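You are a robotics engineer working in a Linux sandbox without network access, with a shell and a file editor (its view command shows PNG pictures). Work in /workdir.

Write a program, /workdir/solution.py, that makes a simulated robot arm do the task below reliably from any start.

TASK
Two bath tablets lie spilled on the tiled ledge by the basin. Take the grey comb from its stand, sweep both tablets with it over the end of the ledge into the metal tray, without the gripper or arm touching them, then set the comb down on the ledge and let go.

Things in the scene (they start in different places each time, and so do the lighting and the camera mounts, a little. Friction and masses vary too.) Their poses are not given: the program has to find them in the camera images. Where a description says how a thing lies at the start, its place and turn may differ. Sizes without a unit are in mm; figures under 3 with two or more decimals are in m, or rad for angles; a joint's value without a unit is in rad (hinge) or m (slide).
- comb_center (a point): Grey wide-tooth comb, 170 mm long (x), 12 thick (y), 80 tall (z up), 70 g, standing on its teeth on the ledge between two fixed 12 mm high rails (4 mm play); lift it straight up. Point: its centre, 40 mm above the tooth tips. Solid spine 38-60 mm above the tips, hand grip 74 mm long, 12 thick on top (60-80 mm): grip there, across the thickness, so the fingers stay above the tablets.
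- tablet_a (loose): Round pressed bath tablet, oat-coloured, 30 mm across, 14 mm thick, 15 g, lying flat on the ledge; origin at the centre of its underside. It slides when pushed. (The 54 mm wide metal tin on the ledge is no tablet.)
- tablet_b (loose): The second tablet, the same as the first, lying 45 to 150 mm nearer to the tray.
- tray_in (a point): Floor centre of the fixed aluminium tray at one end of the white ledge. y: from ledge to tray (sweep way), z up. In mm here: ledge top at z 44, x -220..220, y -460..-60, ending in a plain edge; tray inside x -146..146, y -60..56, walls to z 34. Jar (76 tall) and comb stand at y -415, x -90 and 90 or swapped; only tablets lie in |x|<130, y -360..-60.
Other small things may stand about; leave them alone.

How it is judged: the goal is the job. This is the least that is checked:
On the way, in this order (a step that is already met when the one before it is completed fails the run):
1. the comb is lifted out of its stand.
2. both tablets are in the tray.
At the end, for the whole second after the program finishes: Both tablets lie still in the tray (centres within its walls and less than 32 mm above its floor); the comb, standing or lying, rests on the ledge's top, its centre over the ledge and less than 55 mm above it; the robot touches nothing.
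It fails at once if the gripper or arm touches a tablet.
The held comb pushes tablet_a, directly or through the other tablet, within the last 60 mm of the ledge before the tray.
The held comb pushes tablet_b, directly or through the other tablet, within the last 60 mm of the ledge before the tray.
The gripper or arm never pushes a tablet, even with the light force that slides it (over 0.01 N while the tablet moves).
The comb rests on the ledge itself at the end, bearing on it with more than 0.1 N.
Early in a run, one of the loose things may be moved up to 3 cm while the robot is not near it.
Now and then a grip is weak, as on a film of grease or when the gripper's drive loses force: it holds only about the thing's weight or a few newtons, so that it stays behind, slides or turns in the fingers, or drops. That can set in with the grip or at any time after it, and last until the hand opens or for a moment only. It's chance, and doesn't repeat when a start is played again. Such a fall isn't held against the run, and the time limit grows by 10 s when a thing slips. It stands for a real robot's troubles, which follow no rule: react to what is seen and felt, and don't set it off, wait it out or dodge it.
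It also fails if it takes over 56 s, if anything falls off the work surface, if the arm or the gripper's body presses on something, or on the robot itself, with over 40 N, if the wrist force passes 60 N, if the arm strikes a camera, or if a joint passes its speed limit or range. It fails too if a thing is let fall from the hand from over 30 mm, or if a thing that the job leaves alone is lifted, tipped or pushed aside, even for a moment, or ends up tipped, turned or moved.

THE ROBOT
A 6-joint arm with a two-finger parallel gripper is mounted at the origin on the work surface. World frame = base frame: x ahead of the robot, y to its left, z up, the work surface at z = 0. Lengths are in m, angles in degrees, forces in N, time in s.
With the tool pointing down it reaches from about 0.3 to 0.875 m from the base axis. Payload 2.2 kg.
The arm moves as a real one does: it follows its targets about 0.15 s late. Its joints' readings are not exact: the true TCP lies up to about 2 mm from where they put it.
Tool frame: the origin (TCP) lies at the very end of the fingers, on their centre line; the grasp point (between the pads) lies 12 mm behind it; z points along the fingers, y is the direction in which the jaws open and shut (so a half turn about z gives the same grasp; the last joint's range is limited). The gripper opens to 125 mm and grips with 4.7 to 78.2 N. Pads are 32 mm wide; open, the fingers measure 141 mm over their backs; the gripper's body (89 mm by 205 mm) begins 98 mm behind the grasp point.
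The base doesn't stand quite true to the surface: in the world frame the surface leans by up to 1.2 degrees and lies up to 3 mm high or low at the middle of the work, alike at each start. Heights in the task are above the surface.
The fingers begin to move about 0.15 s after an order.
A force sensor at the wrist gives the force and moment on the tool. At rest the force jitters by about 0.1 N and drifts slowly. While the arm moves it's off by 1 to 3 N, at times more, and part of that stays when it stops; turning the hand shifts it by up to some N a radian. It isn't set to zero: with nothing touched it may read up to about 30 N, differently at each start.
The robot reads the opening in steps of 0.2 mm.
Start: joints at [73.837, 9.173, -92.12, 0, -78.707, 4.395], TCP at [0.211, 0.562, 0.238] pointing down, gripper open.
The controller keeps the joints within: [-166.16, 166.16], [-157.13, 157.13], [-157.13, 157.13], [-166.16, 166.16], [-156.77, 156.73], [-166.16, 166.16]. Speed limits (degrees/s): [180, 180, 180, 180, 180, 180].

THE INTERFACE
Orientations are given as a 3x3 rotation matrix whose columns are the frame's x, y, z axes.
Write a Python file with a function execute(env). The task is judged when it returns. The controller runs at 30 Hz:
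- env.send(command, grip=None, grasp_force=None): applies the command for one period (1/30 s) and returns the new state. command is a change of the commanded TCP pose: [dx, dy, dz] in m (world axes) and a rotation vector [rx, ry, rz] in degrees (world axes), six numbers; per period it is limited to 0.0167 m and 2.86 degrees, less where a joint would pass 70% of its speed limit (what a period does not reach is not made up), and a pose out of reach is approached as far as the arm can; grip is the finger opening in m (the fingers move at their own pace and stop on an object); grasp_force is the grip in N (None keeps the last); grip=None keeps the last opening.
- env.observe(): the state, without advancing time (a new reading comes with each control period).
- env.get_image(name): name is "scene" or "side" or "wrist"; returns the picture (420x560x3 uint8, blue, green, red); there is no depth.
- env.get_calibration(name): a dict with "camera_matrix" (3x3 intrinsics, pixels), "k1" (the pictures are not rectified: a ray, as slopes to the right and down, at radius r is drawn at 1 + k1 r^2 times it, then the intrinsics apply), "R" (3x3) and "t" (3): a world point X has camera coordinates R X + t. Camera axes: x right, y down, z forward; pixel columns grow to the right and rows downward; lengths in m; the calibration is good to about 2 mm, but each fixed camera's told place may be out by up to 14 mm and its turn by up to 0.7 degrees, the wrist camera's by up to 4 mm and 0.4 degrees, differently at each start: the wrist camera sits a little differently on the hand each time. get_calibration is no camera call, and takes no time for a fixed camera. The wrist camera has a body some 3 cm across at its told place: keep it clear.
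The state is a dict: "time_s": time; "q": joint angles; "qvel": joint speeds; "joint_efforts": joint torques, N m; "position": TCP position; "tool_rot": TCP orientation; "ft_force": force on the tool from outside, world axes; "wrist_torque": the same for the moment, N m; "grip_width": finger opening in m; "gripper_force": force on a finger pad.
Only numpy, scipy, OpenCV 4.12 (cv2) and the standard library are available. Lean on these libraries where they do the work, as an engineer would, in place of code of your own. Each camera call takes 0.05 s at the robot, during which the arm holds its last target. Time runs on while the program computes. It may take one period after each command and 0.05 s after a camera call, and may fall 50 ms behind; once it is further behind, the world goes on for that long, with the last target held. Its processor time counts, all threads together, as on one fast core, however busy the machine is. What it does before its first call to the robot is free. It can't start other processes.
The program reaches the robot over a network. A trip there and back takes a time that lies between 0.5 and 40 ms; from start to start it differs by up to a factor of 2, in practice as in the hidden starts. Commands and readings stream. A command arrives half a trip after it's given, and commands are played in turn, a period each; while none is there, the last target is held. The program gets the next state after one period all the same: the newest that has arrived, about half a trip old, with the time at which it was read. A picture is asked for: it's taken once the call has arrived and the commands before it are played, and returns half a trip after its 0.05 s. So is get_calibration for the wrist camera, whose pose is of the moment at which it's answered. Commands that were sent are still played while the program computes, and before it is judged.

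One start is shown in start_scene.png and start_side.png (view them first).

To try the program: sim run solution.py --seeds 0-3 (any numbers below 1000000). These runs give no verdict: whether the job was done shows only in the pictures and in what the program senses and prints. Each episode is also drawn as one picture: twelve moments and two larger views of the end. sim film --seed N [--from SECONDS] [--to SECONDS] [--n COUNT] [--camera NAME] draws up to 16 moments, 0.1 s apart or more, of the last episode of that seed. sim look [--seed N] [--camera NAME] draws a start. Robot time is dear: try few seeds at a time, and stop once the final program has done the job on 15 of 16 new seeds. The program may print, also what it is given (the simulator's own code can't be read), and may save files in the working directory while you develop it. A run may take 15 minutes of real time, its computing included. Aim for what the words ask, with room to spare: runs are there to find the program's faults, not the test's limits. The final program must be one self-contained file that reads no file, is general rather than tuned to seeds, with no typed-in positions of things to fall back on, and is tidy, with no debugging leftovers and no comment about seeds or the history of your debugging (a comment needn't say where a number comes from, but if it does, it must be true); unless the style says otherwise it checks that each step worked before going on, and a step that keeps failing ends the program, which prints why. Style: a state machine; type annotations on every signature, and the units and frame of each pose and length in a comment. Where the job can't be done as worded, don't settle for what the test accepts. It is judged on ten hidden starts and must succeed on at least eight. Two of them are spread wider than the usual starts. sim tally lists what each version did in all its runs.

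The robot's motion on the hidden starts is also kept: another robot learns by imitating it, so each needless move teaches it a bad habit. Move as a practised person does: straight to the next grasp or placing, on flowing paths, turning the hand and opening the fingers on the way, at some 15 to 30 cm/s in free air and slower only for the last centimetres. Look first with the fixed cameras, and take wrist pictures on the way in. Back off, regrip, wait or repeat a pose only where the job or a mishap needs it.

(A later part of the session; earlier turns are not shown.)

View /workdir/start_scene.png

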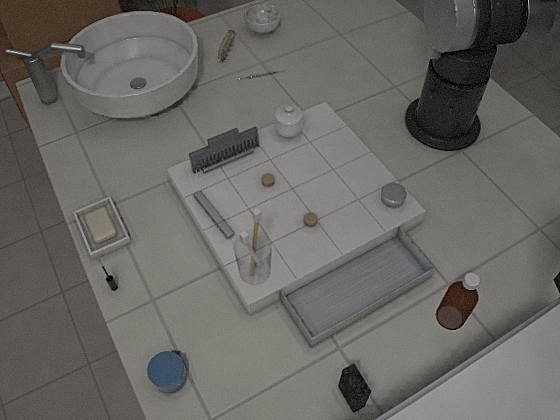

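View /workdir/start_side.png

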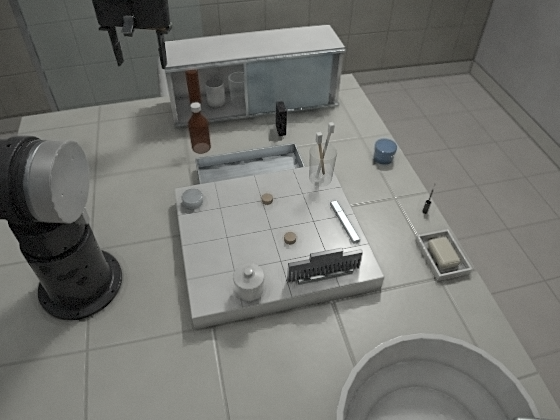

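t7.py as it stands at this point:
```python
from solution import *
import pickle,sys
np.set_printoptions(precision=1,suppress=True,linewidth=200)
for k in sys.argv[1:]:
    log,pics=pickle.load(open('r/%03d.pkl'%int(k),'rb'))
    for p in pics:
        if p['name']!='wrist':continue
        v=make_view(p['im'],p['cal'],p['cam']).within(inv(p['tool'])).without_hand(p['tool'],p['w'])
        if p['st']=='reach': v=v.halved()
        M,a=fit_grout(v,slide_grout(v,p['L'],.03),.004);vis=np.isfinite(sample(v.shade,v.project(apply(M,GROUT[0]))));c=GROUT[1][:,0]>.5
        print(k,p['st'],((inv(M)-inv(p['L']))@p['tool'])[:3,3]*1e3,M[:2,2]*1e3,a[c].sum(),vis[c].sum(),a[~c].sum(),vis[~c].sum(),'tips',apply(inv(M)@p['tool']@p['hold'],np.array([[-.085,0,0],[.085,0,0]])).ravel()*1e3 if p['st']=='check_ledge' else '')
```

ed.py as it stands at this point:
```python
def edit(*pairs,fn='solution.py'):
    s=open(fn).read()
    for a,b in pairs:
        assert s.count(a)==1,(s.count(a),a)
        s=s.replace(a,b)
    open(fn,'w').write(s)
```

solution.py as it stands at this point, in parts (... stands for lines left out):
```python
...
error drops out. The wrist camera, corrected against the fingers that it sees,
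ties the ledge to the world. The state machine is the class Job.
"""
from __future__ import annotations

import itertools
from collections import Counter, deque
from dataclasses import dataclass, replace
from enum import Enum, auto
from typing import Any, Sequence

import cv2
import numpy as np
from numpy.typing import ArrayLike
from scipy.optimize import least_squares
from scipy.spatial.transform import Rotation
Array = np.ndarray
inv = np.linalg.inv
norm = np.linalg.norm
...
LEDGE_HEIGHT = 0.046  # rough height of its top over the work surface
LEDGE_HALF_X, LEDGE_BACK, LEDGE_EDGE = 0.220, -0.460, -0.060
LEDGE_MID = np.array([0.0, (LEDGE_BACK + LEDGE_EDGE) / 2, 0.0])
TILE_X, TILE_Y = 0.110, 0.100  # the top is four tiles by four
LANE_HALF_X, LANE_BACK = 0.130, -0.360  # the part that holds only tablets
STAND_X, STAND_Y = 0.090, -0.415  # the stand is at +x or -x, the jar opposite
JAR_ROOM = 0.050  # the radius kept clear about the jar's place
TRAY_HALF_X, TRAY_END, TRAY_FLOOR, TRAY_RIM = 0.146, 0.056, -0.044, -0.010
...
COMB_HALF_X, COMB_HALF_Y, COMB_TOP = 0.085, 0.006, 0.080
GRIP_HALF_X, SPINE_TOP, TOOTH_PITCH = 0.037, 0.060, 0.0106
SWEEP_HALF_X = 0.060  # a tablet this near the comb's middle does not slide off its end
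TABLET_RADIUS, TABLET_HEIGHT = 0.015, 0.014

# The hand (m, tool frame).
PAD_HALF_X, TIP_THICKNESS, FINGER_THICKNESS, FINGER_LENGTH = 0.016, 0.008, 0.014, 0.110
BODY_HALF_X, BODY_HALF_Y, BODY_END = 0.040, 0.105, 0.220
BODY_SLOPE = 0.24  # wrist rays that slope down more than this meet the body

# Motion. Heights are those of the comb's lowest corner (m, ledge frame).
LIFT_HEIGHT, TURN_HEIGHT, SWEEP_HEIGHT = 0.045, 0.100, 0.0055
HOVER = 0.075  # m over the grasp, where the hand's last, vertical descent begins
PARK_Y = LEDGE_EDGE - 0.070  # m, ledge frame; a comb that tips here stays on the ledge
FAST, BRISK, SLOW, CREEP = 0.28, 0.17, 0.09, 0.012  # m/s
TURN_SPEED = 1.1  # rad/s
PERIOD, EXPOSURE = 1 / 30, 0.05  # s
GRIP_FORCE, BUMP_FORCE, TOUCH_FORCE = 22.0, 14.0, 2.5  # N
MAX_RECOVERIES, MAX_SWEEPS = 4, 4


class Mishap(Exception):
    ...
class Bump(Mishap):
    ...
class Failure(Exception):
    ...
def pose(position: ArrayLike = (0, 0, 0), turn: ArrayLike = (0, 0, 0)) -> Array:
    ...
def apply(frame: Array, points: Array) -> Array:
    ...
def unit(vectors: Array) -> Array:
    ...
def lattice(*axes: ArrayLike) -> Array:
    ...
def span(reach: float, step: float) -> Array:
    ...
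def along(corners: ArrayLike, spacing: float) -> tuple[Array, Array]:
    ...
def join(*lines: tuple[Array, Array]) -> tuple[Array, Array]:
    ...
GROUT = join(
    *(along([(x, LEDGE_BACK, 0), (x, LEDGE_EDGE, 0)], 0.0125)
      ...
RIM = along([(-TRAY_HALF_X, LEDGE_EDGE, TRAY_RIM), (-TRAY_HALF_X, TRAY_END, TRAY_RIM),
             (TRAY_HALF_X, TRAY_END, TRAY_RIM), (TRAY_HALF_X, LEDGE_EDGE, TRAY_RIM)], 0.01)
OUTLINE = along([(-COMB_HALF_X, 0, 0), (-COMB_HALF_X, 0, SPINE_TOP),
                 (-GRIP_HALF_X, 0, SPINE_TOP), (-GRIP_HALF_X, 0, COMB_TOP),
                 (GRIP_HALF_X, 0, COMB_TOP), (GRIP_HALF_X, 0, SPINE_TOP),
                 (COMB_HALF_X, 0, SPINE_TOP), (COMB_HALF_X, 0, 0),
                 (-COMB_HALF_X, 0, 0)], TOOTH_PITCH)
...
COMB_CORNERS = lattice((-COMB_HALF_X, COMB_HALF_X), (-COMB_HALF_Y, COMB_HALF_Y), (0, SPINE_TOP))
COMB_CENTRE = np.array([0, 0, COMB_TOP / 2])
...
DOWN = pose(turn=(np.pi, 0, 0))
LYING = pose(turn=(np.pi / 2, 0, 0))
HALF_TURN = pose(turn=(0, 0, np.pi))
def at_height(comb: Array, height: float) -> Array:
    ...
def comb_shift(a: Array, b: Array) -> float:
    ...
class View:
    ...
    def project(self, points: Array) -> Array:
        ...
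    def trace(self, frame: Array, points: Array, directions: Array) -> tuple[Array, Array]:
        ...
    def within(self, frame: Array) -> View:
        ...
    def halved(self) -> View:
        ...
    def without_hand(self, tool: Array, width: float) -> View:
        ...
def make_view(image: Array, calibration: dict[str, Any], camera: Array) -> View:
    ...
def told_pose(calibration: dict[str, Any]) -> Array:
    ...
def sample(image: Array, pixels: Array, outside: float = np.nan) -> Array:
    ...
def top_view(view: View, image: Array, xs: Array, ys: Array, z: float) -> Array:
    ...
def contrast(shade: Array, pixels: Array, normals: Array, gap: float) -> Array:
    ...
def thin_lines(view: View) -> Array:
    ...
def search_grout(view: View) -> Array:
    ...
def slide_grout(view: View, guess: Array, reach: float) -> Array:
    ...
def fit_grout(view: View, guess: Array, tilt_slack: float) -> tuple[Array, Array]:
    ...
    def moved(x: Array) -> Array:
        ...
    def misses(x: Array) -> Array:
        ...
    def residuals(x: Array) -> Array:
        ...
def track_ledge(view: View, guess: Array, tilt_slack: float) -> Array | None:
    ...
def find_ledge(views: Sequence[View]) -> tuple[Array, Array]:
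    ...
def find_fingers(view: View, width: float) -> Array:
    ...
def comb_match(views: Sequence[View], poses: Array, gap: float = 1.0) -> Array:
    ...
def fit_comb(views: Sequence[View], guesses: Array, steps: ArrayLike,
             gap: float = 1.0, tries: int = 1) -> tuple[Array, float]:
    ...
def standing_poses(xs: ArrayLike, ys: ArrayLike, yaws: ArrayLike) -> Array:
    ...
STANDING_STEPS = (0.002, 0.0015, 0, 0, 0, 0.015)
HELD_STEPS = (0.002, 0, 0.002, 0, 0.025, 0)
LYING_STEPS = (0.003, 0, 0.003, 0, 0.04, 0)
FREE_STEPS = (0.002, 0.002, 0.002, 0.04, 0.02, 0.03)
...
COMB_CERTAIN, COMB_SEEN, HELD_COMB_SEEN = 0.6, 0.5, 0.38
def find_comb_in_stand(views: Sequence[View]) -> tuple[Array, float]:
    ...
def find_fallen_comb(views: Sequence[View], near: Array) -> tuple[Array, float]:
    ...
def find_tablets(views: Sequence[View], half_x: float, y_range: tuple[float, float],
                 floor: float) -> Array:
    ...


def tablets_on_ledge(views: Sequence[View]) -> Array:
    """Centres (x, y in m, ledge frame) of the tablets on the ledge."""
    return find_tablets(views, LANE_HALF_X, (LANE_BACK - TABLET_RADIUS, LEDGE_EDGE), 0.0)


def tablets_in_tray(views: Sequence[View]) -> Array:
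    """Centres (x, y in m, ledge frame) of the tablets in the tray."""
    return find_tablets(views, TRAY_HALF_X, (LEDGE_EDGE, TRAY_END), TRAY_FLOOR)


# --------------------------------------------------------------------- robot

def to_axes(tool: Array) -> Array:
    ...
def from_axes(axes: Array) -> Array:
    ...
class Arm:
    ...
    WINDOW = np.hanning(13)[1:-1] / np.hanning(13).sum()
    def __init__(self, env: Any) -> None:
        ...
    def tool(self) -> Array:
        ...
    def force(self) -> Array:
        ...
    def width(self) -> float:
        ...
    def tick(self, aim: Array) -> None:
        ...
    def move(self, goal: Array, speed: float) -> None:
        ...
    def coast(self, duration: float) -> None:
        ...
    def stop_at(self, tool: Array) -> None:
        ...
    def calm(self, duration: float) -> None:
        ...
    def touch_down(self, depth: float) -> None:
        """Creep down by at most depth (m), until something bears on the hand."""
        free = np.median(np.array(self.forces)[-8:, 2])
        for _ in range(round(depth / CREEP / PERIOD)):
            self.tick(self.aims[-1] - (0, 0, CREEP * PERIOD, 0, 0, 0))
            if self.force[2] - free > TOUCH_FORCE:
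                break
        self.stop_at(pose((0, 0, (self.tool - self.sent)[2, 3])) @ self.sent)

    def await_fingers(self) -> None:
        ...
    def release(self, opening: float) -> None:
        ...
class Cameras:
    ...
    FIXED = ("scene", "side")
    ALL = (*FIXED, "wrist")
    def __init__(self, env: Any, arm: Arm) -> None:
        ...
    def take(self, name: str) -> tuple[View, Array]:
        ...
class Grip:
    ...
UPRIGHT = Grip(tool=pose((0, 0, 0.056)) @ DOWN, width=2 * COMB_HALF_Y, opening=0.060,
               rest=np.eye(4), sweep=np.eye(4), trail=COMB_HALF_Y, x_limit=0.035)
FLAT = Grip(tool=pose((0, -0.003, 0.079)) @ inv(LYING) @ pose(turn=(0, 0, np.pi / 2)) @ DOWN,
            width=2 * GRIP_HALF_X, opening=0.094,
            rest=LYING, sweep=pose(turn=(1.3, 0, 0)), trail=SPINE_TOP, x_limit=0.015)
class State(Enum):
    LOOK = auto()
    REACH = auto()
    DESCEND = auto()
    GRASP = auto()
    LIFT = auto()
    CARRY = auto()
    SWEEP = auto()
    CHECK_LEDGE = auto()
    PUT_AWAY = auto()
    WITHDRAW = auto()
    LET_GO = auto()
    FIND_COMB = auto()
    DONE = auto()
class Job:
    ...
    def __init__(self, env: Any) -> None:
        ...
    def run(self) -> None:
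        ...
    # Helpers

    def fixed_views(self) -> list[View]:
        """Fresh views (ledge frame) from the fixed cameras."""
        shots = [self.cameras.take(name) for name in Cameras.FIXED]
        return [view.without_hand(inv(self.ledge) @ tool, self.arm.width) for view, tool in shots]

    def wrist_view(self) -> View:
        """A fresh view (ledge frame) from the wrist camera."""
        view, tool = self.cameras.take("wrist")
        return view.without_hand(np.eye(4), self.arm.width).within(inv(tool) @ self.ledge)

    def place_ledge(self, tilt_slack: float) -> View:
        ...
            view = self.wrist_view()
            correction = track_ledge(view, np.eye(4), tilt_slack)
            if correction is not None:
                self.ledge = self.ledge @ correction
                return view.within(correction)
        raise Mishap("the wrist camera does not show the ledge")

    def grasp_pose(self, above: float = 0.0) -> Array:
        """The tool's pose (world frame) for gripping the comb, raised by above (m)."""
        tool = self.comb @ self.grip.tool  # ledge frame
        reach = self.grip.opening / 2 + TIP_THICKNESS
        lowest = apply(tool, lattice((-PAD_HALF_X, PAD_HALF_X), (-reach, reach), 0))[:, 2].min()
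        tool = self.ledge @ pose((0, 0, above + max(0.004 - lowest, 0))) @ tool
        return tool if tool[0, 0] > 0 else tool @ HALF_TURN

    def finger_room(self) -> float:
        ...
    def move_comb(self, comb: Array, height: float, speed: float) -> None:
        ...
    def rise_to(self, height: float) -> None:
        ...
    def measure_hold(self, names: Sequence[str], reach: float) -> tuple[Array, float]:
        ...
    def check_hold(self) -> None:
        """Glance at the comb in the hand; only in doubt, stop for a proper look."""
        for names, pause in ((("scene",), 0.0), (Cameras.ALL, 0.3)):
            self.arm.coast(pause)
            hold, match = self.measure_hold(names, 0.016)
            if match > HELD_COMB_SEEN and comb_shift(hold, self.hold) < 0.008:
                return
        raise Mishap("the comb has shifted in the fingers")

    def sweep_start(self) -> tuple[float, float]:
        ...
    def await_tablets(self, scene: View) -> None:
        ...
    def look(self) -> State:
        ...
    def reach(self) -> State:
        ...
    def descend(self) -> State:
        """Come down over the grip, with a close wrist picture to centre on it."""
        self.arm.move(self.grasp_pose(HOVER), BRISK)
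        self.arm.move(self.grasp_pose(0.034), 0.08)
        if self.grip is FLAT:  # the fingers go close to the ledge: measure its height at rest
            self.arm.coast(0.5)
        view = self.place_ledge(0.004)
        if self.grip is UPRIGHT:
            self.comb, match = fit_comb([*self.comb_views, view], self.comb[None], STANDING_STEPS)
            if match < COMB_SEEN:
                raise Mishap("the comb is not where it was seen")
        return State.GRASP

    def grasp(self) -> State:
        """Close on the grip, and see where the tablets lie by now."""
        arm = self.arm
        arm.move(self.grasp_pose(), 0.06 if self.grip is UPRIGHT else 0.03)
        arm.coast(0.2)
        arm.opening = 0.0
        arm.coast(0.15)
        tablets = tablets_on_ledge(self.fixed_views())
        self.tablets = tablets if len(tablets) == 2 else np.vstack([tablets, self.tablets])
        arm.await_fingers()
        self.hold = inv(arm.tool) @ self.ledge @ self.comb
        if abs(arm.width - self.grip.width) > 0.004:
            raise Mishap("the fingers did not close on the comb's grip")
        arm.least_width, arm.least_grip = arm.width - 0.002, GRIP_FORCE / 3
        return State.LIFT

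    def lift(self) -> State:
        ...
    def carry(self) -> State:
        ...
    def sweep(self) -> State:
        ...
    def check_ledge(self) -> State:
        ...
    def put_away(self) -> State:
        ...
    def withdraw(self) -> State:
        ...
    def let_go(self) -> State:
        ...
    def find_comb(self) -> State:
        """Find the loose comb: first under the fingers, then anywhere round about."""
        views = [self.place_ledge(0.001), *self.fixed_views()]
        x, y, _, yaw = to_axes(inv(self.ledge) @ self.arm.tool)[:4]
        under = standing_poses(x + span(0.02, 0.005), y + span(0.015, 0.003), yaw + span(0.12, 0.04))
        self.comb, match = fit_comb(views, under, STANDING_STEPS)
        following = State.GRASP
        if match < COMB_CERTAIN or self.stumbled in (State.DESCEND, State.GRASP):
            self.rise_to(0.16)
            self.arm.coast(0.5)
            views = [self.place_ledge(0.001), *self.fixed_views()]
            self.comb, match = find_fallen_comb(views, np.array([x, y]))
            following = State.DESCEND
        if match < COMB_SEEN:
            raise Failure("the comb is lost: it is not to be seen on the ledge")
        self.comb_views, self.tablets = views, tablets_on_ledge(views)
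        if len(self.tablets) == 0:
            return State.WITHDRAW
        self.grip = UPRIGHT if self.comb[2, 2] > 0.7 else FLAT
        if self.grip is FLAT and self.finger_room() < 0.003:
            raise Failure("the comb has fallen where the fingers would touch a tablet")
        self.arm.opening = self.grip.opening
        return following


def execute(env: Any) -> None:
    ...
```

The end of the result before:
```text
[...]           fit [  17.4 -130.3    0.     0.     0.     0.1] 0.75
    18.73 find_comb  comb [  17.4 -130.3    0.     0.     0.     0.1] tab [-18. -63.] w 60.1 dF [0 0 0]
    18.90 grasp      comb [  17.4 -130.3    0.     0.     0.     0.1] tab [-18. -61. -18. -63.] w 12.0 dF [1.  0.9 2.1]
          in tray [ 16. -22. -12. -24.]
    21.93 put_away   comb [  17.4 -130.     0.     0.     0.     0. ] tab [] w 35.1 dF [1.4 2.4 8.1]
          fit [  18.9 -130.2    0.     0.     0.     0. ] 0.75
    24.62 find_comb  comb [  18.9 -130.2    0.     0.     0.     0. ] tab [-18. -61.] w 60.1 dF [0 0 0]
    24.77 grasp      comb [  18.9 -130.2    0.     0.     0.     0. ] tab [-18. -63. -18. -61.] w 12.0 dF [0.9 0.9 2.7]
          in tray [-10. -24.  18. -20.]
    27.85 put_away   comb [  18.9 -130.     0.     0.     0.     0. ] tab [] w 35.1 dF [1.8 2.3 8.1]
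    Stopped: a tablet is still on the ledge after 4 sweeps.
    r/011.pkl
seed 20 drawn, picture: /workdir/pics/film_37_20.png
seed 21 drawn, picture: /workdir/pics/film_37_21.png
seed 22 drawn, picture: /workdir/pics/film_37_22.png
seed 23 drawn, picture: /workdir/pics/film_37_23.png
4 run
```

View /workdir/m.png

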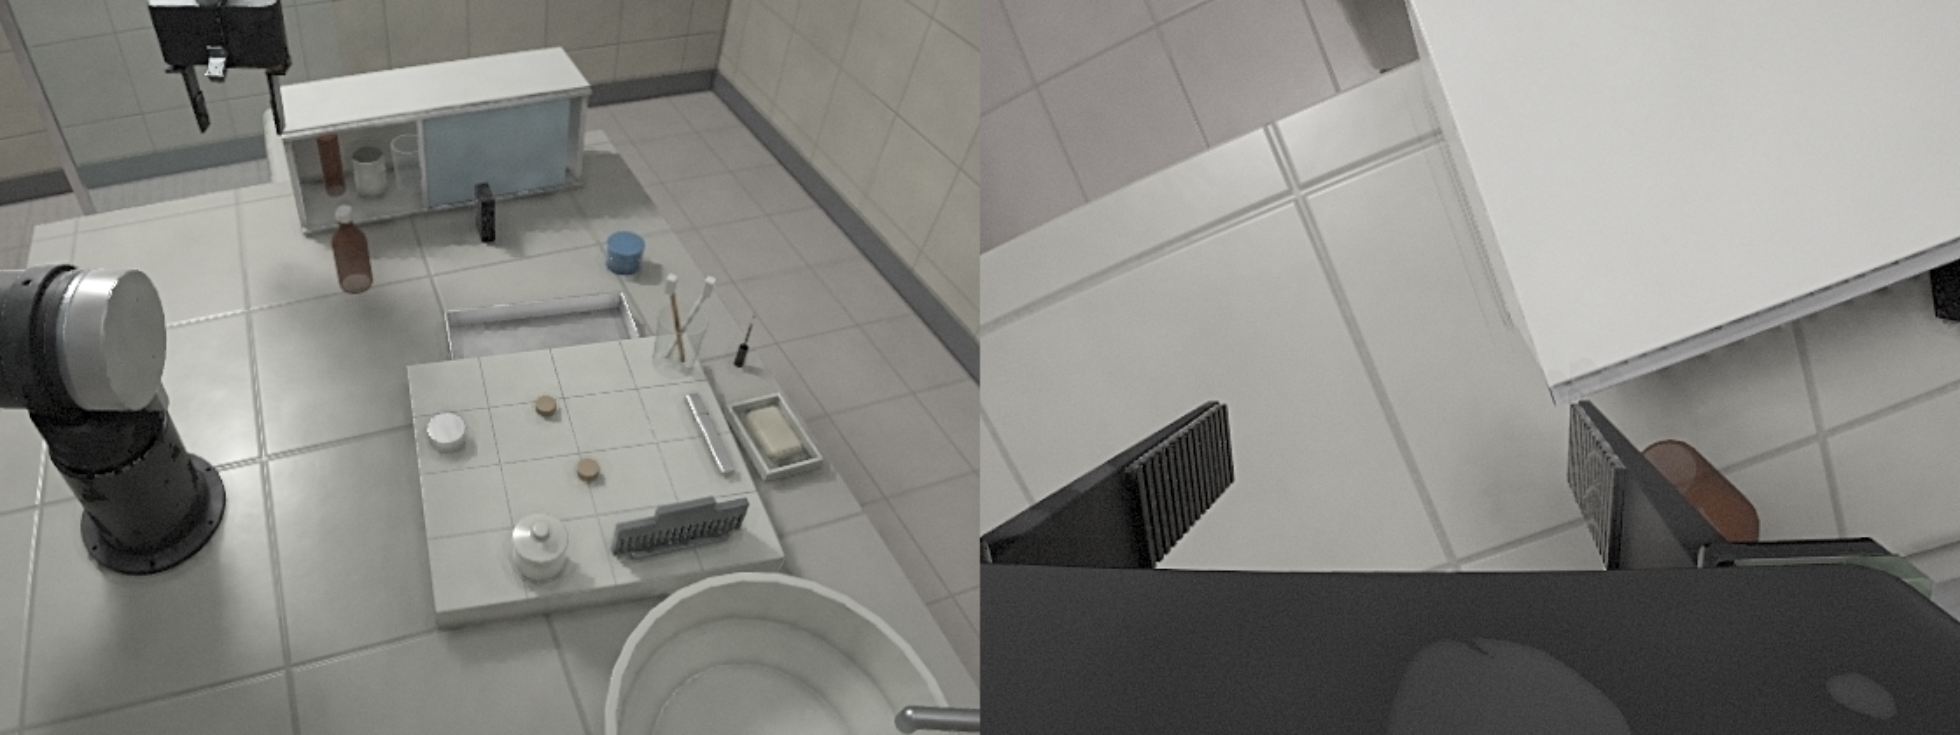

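```bash
cd /workdir; python3 - <<'E'
from solution import *
import pickle
np.set_printoptions(precision=1,suppress=True,linewidth=200)
d=pickle.load(open('data/s_00.pkl','rb'))
V={n:make_view(*d[n],told_pose(d[n][1])) for n in('side','wrist','scene')}
def tri(**k):
    r=least_squares(lambda X:np.concatenate([V[n].project(X)-p for n,p in k.items()]),[.3,.5,.1]);return r.x*1e3,r.fun
print('cabinet',tri(side=np.array([283,133])/1.75,wrist=np.array([1551-980,388])/1.75))
print('bottle',tri(side=np.array([344,210])/1.75,scene=[450,258]))
print('brush',tri(side=np.array([671,277])/1.75,scene=[156,200]),tri(side=np.array([711,279])/1.75,scene=[124,205]))
for k in (9,10):
  log,pics=pickle.load(open('r/%03d.pkl'%k,'rb'))
  for n,c,g,s in log[::(3 if k==10 else 1000)]:
    if n in('sweep','put_away'): print(n,'%.2f'%s['time_s'],apply(inv(pics[-5]['L']),s['position'])*1e3,s['ft_force'],s['wrist_torque']*100,'%.1f %.1f'%(s['grip_width']*1e3,s['gripper_force']))
log,pics=pickle.load(open('r/011.pkl','rb'));o=[]
for p in [p for p in pics if p['st']=='withdraw'][:3]:
    v=make_view(p['im'],p['cal'],p['cam'])
    if p['name']=='wrist': v=v.within(inv(p['tool'])@p['L'])
    print(p['name'],tablets_on_ledge([v])*1e3,tablets_in_tray([v])*1e3);o.append(p['im'])
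cv2.imwrite('m.png',np.hstack(o))
E
python3 t7.py 8 9 10 11 | grep -v -E 'find_comb'
```

View /workdir/m.png

```text
cabinet (array([269.6, 552.8, 220.3]), array([ 0.6, -0.1, -0.1,  0.1]))
bottle (array([336.3, 385.7, 163.5]), array([-1.7, -0.7, -1.1,  0.5]))
brush (array([736.5,  19.3, 224.2]), array([-0.1,  0. , -0.1,  0. ])) (array([788.9,  -0.8, 225.2]), array([ 1.2, -0.1,  0.9,  0. ]))
sweep 7.53 [ -27.1 -348.8   70. ] [ -3.   -5.9 -13.7] [-54.5  31.6  -4.3] 12.0 22.0
sweep 7.62 [ -26.7 -348.8   66.8] [ -3.4  -6.3 -14. ] [-53.7  38.   -5. ] 12.0 22.0
sweep 7.72 [ -27.1 -347.6   63.5] [ -2.9  -6.6 -14. ] [-60.8  39.2  -4.1] 12.0 22.0
sweep 7.83 [ -27.6 -342.1   61.1] [ -3.1  -6.2 -13.4] [-63.   35.4  -4.6] 12.0 22.0
sweep 7.92 [ -27.8 -331.6   60.4] [ -2.8  -6.3 -14.4] [-57.1  39.6  -4.9] 12.0 22.0
sweep 8.03 [ -27.2 -318.9   60.9] [ -3.8  -5.9 -13.5] [-55.   37.4  -5.6] 12.0 22.0
sweep 8.12 [ -27.1 -305.8   61.1] [ -3.2  -5.5 -13.6] [-53.6  38.4  -5.4] 12.0 22.0
sweep 8.22 [ -27.1 -292.7   61.1] [ -3.7  -5.8 -13.2] [-53.5  38.3  -5.6] 12.0 22.0
sweep 8.32 [ -27.2 -280.    61.1] [ -2.8  -6.  -14.4] [-55.8  38.1  -5.9] 12.0 22.0
sweep 8.43 [ -27.3 -267.1   61. ] [ -3.9  -6.3 -14.6] [-55.1  39.4  -6. ] 12.0 22.0
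sweep 8.53 [ -27.3 -254.3   60.9] [ -3.6  -6.9 -14.4] [-59.5  39.   -5.4] 12.0 22.0
sweep 8.62 [ -27.3 -241.3   60.9] [ -3.4  -5.  -13.7] [-55.9  38.8  -4.9] 12.0 22.0
sweep 8.72 [ -27.4 -228.3   60.9] [ -3.4  -6.1 -13.3] [-55.1  39.2  -5.4] 12.0 22.0
sweep 8.82 [ -27.4 -215.4   60.9] [ -2.   -6.9 -14. ] [-55.7  39.   -5.4] 12.0 22.0
sweep 8.93 [ -27.4 -202.4   60.9] [ -2.3  -6.2 -14.5] [-55.5  39.   -4.9] 12.0 22.0
sweep 9.03 [ -27.4 -189.3   60.9] [ -2.8  -5.6 -14.5] [-55.   39.7  -5.9] 12.0 22.0
sweep 9.12 [ -27.4 -176.3   60.9] [ -2.9  -6.4 -13.7] [-54.   40.   -4.7] 12.0 22.0
sweep 9.22 [ -27.4 -163.4   60.9] [ -2.   -6.  -13.7] [-54.6  36.   -5.5] 12.0 22.0
sweep 9.32 [ -27.8 -150.4   60.8] [ -2.6  -6.1 -14.1] [-55.3  39.1  -6.2] 12.0 22.0
sweep 9.43 [ -28.4 -137.8   60.5] [ -3.1  -6.6 -13.6] [-51.6  39.4  -6.5] 12.0 22.0
sweep 9.53 [ -28.1 -126.4   60.5] [ -3.   -5.7 -14.3] [-51.6  39.2  -4.8] 12.0 22.0
sweep 9.62 [ -27.5 -116.5   60.7] [ -2.7  -6.2 -14.3] [-54.7  39.6  -5. ] 12.0 22.0
sweep 9.72 [ -27.3 -107.3   60.8] [ -3.4  -6.6 -13.5] [-54.9  38.2  -4. ] 12.0 22.0
sweep 9.82 [-27.4 -98.4  60.8] [ -3.6  -7.  -13.4] [-55.8  39.2  -4.4] 12.0 22.0
sweep 9.93 [-27.5 -89.4  60.8] [ -2.9  -6.3 -14.8] [-55.2  38.   -5.1] 12.0 22.0
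sweep 10.03 [-27.5 -80.4  60.8] [ -2.6  -6.4 -13.9] [-54.2  40.6  -5. ] 12.0 22.0
sweep 10.12 [-27.6 -72.8  60.8] [ -2.2  -5.1 -14. ] [-46.2  38.8  -4.5] 12.0 22.0
put_away 10.39 [-27.7 -67.6  60.8] [ -3.2  -6.1 -14.5] [-52.7  39.3  -5. ] 12.0 22.0
put_away 10.49 [-27.6 -67.6  60.9] [ -3.2  -6.2 -14.4] [-53.9  39.2  -4.2] 12.0 22.0
put_away 10.59 [-27.6 -68.   60.9] [ -3.7  -4.8 -14.4] [-39.2  41.7  -4.9] 12.0 22.0
put_away 10.69 [-26.7 -74.8  61.4] [ -2.9  -4.7 -14.7] [-40.   36.5  -5.7] 12.0 22.0
put_away 10.79 [-27.1 -89.   61.3] [ -4.4  -5.8 -13.2] [-47.7  38.6  -4.8] 12.0 22.0
put_away 10.89 [ -27.8 -106.2   61. ] [ -4.7  -6.5 -14. ] [-57.2  41.6  -4.8] 12.0 22.0
put_away 10.99 [ -27.5 -121.    60.5] [ -3.1  -7.1 -14.8] [-65.9  38.3  -5.1] 12.0 22.0
put_away 11.09 [ -27.6 -129.1   59.3] [ -3.2  -6.4 -14.9] [-62.6  39.4  -4.2] 12.0 22.0
put_away 11.19 [ -27.7 -130.9   58.6] [ -3.4  -6.  -14.6] [-55.1  40.1  -4.1] 12.0 22.0
put_away 11.29 [ -27.3 -130.8   58.4] [ -3.2  -5.9 -14.2] [-53.   38.7  -4.6] 12.0 22.0
put_away 11.39 [ -27.1 -130.8   57.7] [ -2.9  -6.  -14.2] [-53.4  37.4  -4.9] 12.0 22.0
put_away 11.49 [ -27.4 -130.8   56.2] [ -2.9  -6.  -14.6] [-53.   39.3  -5.4] 12.0 22.0
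scene [] [[-10. -24.]
 [ 18. -20.]]
side [[-18. -61.]] [[-12. -12.]]
wrist [] [[-12. -22.]
 [ 16. -20.]]
8 reach [-4.5 -1.3 -9.5] [ -5.1 -11.5] 56 62 56 64 tips 
8 descend [ 0.6 -1.3 -0.6] [-8.  -3.2] 47 54 51 57 tips 
8 lift [-0.  -0.2 -0.2] [-7.8 -2.4] 40 43 44 49 tips 
8 check_ledge [ 0.6 -1.2 -2.6] [-8.9 -5.9] 36 38 41 42 tips [-90.7 -68.3   3.   79.3 -68.1   2.8]
8 withdraw [ 0.4 -0.6 -2.1] [-9.1 -5. ] 60 67 58 62 tips 
9 reach [ 0.8 -2.3 -7.5] [-10.3  -7. ] 56 64 56 65 tips 
9 descend [-0.9  0.1 -0.4] [-5.1 -7.7] 37 43 39 46 tips 
9 check_ledge [ 0.1 -0.7 -0.8] [ -4.9 -10.5] 36 37 42 43 tips [-98.  -67.7   4.8  72.  -67.8   4.9]
9 withdraw [ 0.1 -0.5  0.1] [-4.5 -8. ] 64 69 58 62 tips 
10 reach [-10.2   5.3  -6.4] [ -1.9 -11.9] 58 62 58 64 tips 
10 descend [ 1.1 -1.   0.1] [-7.4 -6.9] 60 67 44 45 tips 
10 check_ledge [-0.6 -0.3 -1.7] [-10.1  -9.3] 36 37 42 43 tips [-113.9  -67.5    4.2   56.1  -67.2    3.7]
10 let_go [-0.4 -0.4 -0.9] [-11.3  -5.8] 54 56 52 53 tips 
10 withdraw [0.1 0.3 0.2] [-11.   -6.8] 69 70 80 89 tips 
11 reach [ -8.7   0.  -11.3] [-4.5 -9.7] 53 64 52 62 tips 
11 descend [-0.3 -1.2  0.2] [-4.9 -7.7] 35 39 21 24 tips 
11 check_ledge [ 1.8 -0.2 -1.6] [-5.4 -6.1] 34 37 41 41 tips [-69.4 -66.8   4.  100.6 -67.    3.9]
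11 withdraw [ 1.2  0.2 -1.6] [-3.9 -6.9] 59 67 55 59 tips 
11 check_ledge [ 0.2 -0.5  0.1] [-4.4 -7.1] 35 38 41 42 tips [-67.8 -67.3   5.5 102.2 -67.2   5.6]
11 withdraw [-0.1 -0.1  0.1] [-4.9 -7.1] 59 68 56 60 tips 
11 check_ledge [ 0.4 -0.4  0.1] [-4.7 -7.5] 33 37 41 42 tips [-66.4 -67.2   5.6 103.6 -67.2   5.6]
11 withdraw [ 0.2 -0.   0.4] [-5.3 -6.6] 59 68 55 60 tips 
11 check_ledge [ 0.3 -0.4  0.2] [-4.6 -6.3] 33 36 41 42 tips [-65.1 -67.3   5.7 104.9 -67.1   5.8]
11 withdraw [-0.1 -0.   0. ] [-4.4 -7.1] 60 69 56 60 tips
```

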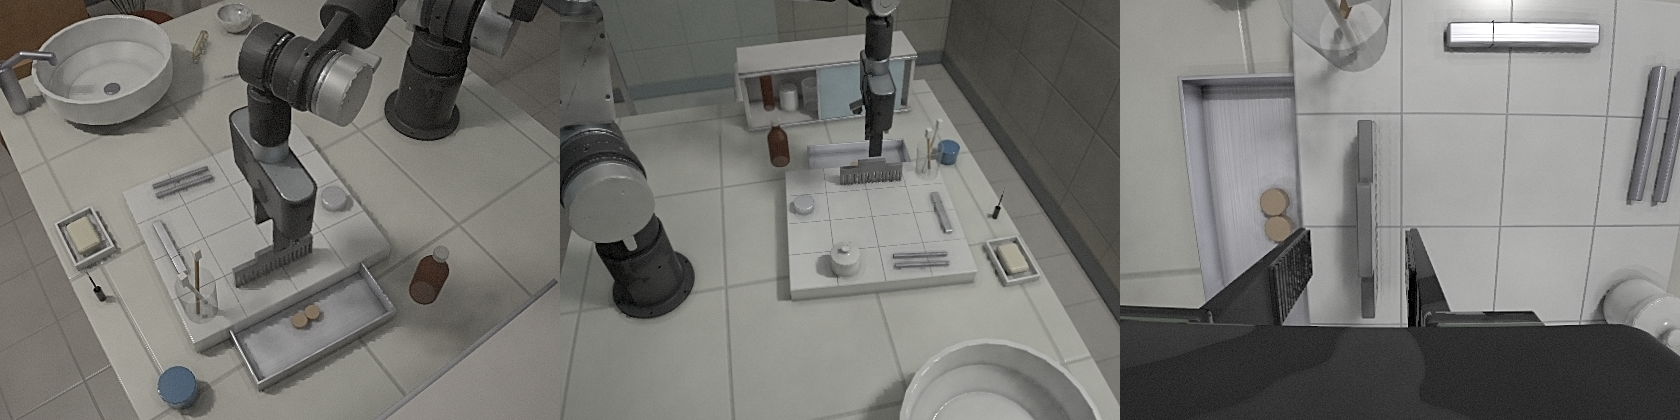

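```bash
cd /workdir; python3 - <<'E'
from ed import edit
s=open('solution.py').read()
cut=lambda a,b:s[s.index(a):s.index(b,s.index(a))]
edit(
(cut('''    """Centres (x, y in m, ledge frame) of the tablets on the ledge."""''',"def tablets_in_tray"),
'''    """Centres (x, y in m, ledge frame) of the tablets on the ledge.

    From behind, a tablet in the tray can seem to lie on the edge, so at the
    edge only cameras on the tray's side are believed.
    """
    brink = LEDGE_EDGE - 0.02
    facing = [view for view in views if view.camera[1, 3] > LEDGE_EDGE] or views
    return np.vstack([find_tablets(views, LANE_HALF_X, (LANE_BACK - TABLET_RADIUS, brink), 0.0),
                      find_tablets(facing, LANE_HALF_X, (brink - 0.004, LEDGE_EDGE), 0.0)])


'''),
("0.045, 0.100, 0.0055","0.045, 0.100, 0.0062"),("0.09, 0.012  #","0.09, 0.010  #"),
("comb_shift(hold, self.hold) < 0.008","comb_shift(hold, self.hold) < 0.010"),
("""        for _ in range(round(depth / CREEP / PERIOD)):
            self.tick(self.aims[-1] - (0, 0, CREEP * PERIOD, 0, 0, 0))
            if self.force[2] - free > TOUCH_FORCE:
                break
""","""        with suppress(Bump):
            for _ in range(round(depth / CREEP / PERIOD)):
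                self.tick(self.aims[-1] - (0, 0, CREEP * PERIOD, 0, 0, 0))
                if self.force[2] - free > TOUCH_FORCE:
                    break
"""),
("from dataclasses","from contextlib import suppress\nfrom dataclasses"),
(cut("    def wrist_view","    def grasp_pose"),'''    def wrist_view(self, tilt_slack: float = 0.001, insist: bool = False) -> View:
        """A fresh wrist view (ledge frame), from which the ledge's pose is also corrected.

        With insist, the arm stops for a sharp picture if the first will not do.
        """
        for pause in (0.0, 0.5):
            self.arm.coast(pause)
            view, tool = self.cameras.take("wrist")
            view = view.without_hand(np.eye(4), self.arm.width).within(inv(tool) @ self.ledge)
            correction = track_ledge(view, np.eye(4), tilt_slack)
            if correction is not None:
                self.ledge = self.ledge @ correction
                return view.within(correction)
            if not insist:
                return view
        raise Mishap("the wrist camera does not show the ledge")

'''),
("self.place_ledge(0.004)","self.wrist_view(0.004, insist=True)"),
("""        arm.coast(0.15)
        tablets = tablets_on_ledge(self.fixed_views())
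""","""        arm.coast(0.15)
        tablets = tablets_on_ledge([*self.fixed_views(), self.wrist_view()])
"""),
)
s=open('solution.py').read().replace('[self.place_ledge(0.001), *self.fixed_views()]','[self.wrist_view(insist=True), *self.fixed_views()]');open('solution.py','w').write(s)
E
cat > run.sh <<'E'
cat solution.py tail.py > dev.py; sim run dev.py --seeds $1 | grep -v -E ' (reach|descend|lift|carry|sweep|check_ledge|withdraw) |printed|drawn'
E
bash run.sh 22-27
```

```text
seed 22: ran (14.39 s, 0.53 s of it while the program computed)
  peaks (forces smoothed over 0.04 s; joint_speed as a share of its limit): {'wrist_N': 5.91, 'joint_speed': 0.23}
     0.01 look       comb [ -90.3 -410.5    0.     0.     0.     4.9] tab [ -32. -291.  -26. -207.] w 125.1 dF [0 0 0]
          ledge change [-12.3   5.1  -7.5] n [ -2.1 -12. ]
          ledge change [ 0.7 -0.6 -0. ] n [-7.4 -7. ]
          ledge change [ 0.1 -0.1 -0.3] n [-7.5 -7. ]
     4.58 grasp      comb [ -90.8 -410.2    0.     0.     0.     4.7] tab [ -32. -289.  -26. -207.] w 12.0 dF [1.1 0.9 1.9]
          hold ('scene',) [ 0.5 -0.  -1.  -0.   1.1  0. ] 0.77 shift 3.1
          hold ('scene',) [-1.  -0.   0.5 -0.   2.5  0. ] 0.71 shift 4.5
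          ledge change [-1.  -0.2 -1. ] n [-8.2 -6.9]
          in tray [-40. -22.  -2. -22.]
    10.28 put_away   comb [ -29. -130.    0.    0.    0.    0.] tab [] w 37.0 dF [2.3 1.7 6.5]
          ledge change [-0.2  0.3  0.1] n [-9.2 -6.7]
          in tray [-42. -20.  -2. -20.]
          fit [ -27.5 -131.1    0.     0.     0.     0.2] 0.71
          in tray [ -2. -22. -40. -22.]
    Done: the tablets are in the tray and the comb is on the ledge.
    r/013.pkl
seed 23: ran (14.34 s, 0.57 s of it while the program computed)
  peaks (forces smoothed over 0.04 s; joint_speed as a share of its limit): {'wrist_N': 4.7, 'joint_speed': 0.19}
     0.00 look       comb [  92.  -415.1    0.     0.     0.    -3.9] tab [  14. -277.   12. -183.] w 125.1 dF [0 0 0]
          ledge change [-10.5   0.   -7.4] n [-4.3 -9.7]
          ledge change [-0.4 -1.   0.1] n [-4.9 -7.7]
          ledge change [-0.2 -0.3 -0.2] n [-4.9 -7.7]
     4.46 grasp      comb [  92.  -415.5    0.     0.     0.    -3.7] tab [  14. -277.   12. -185.] w 12.0 dF [1.4 0.9 1.7]
          hold ('scene',) [ 0.5 -0.  -0.5 -0.  -0.   0. ] 0.86 shift 0.7
          hold ('scene',) [0.5 0.  2.5 0.  0.7 0. ] 0.71 shift 3.7
          ledge change [ 1.8  0.2 -1.6] n [-5.  -7.5]
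          in tray [-10. -26.  18. -24.]
    10.16 put_away   comb [  13. -130.    0.    0.    0.    0.] tab [] w 37.0 dF [1.2 3.  5.6]
          ledge change [-0.3  0.3 -0.1] n [-4.9 -7.1]
          in tray [ 16. -26. -12. -24.]
          fit [  14.  -130.4    0.     0.     0.     0. ] 0.73
          in tray [ 16. -26. -12. -24.]
    Done: the tablets are in the tray and the comb is on the ledge.
    r/012.pkl
seed 24: ran (14.57 s, 0.54 s of it while the program computed)
  peaks (forces smoothed over 0.04 s; joint_speed as a share of its limit): {'wrist_N': 8.01, 'joint_speed': 0.21}
     0.00 look       comb [  92.7 -412.2    0.     0.     0.    -5.7] tab [  -6. -175.  -14. -291.] w 125.1 dF [0 0 0]
          ledge change [ 0.4 -0.8 -5.3] n [-8.2 -4.9]
          ledge change [0.1 0.1 0.5] n [-7.5 -6. ]
          ledge change [-0.   0.1 -0. ] n [-7.6 -6. ]
     4.73 grasp      comb [  91.7 -412.1    0.     0.     0.    -5.7] tab [ -14. -289.   -6. -175.] w 12.0 dF [0.9 0.8 1.1]
          hold ('scene',) [-0.5  0.  -2.  -0.   0.4 -0. ] 0.70 shift 2.6
          hold ('scene',) [ 2.   0.   1.  -0.  -0.4 -0. ] 0.74 shift 2.5
          ledge change [-0.5 -0.7  0.2] n [-8.  -6.7]
          in tray [  8. -20. -20. -22.]
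    10.60 put_away   comb [ -10. -130.    0.    0.    0.    0.] tab [] w 37.0 dF [1.7 2.  8.6]
          ledge change [-0.2  0.  -0.1] n [-8.4 -7.5]
          in tray [  8. -20. -20. -22.]
          fit [  -9.  -130.4    0.     0.     0.     0. ] 0.75
          in tray [  8. -20. -20. -22.]
    Done: the tablets are in the tray and the comb is on the ledge.
    r/014.pkl
seed 25: ran (14.93 s, 0.57 s of it while the program computed)
  peaks (forces smoothed over 0.04 s; joint_speed as a share of its limit): {'wrist_N': 3.11, 'joint_speed': 0.2}
     0.01 look       comb [  85.6 -418.7    0.     0.     0.     4.2] tab [  22. -295.  -30. -177.] w 125.1 dF [0 0 0]
          ledge change [-7.6  1.2 -6.7] n [ -7.1 -12. ]
          ledge change [ 0.4 -0.1  0.1] n [ -8.9 -11.7]
          ledge change [ 0.   0.2 -0.3] n [ -9.  -11.8]
     5.01 grasp      comb [  86.  -418.3    0.     0.     0.     4.2] tab [  24. -293.  -30. -177.] w 12.0 dF [1.2 1.  1.9]
          hold ('scene',) [-1.5  0.  -0.5 -0.   0.4 -0. ] 0.77 shift 1.9
          hold ('scene',) [-1.5  0.   3.   0.   0.4 -0. ] 0.73 shift 3.8
          ledge change [-0.  -0.4  0.6] n [ -9.1 -11.9]
          in tray [ 20. -20. -30. -18.]
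    10.88 put_away   comb [  -3. -130.    0.    0.    0.    0.] tab [] w 35.1 dF [1.8 2.1 3.6]
          ledge change [-0.3  0.  -0.4] n [ -9.7 -11.7]
          in tray [-32. -16.  20. -18.]
          fit [  -1.  -130.4    0.     0.     0.     0.2] 0.73
          in tray [ 20. -18. -30. -18.]
    Done: the tablets are in the tray and the comb is on the ledge.
    r/015.pkl
seed 26: ran (14.39 s, 0.57 s of it while the program computed)
  peaks (forces smoothed over 0.04 s; joint_speed as a share of its limit): {'wrist_N': 6.84, 'joint_speed': 0.22}
     0.01 look       comb [ -87.  -414.8    0.     0.     0.    -4.4] tab [  28. -293.   32. -175.] w 125.1 dF [0 0 0]
          ledge change [-0.3  5.8 -7.4] n [ -6.7 -11. ]
          ledge change [-0.4 -2.4  0.4] n [ -5.8 -10.5]
          ledge change [-0.3  0.  -0.9] n [ -5.8 -10.4]
     4.29 grasp      comb [ -87.  -414.8    0.     0.     0.    -4.4] tab [  32. -175.   28. -291.] w 12.0 dF [0.9 1.5 2.5]
          hold ('scene',) [-1.5  0.  -1.5 -0.   0.7  0. ] 0.77 shift 3.0
          hold ('scene',) [-1.   0.   2.5 -0.   1.1  0. ] 0.80 shift 4.2
          ledge change [ 2.7 -1.3  0.5] n [ -6.  -10.3]
          in tray [ 54. -22.  26. -24.]
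    10.30 put_away   comb [  30. -130.    0.    0.    0.    0.] tab [] w 37.0 dF [1.9 2.2 7.6]
          ledge change [-0.4  0.  -0.2] n [-5.9 -9.8]
          in tray [ 26. -22.  56. -22.]
          fit [  30.5 -130.     0.     0.     0.    -0.2] 0.76
          in tray [ 26. -22.  56. -22.]
    Done: the tablets are in the tray and the comb is on the ledge.
    r/017.pkl
seed 27: ran (14.02 s, 0.56 s of it while the program computed)
  peaks (forces smoothed over 0.04 s; joint_speed as a share of its limit): {'wrist_N': 6.32, 'joint_speed': 0.2}
     0.00 look       comb [  87.4 -409.9    0.     0.     0.    -3.7] tab [ -18. -267.   32. -209.] w 125.1 dF [0 0 0]
          ledge change [-0.   6.  -8.2] n [ -6.1 -10. ]
          ledge change [ 0.3 -0.8  0.8] n [-8.8 -6.4]
          ledge change [ 0.  -0.4 -0.4] n [-8.8 -6.4]
     4.18 grasp      comb [  87.9 -410.4    0.     0.     0.    -4.2] tab [ -18. -267.   32. -209.] w 12.0 dF [1.3 1.1 2.1]
          hold ('scene',) [-0.5 -0.   1.   0.   0.7  0. ] 0.73 shift 2.1
          hold ('scene',) [-1.5  0.   3.5 -0.   0.7  0. ] 0.69 shift 4.8
          ledge change [ 0.2 -0.2 -2.5] n [-9.2 -5.9]
          in tray [ 24. -24. -20. -28.]
     9.82 put_away   comb [   7. -130.    0.    0.    0.    0.] tab [] w 37.0 dF [1.6 2.8 6.9]
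          ledge change [-0.4  0.5  0. ] n [-9.6 -5.5]
          in tray [ 24. -24. -20. -28.]
          fit [   8.  -130.8    0.     0.     0.     0. ] 0.76
          in tray [ 24. -24. -20. -28.]
    Done: the tablets are in the tray and the comb is on the ledge.
    r/016.pkl
6 run
```

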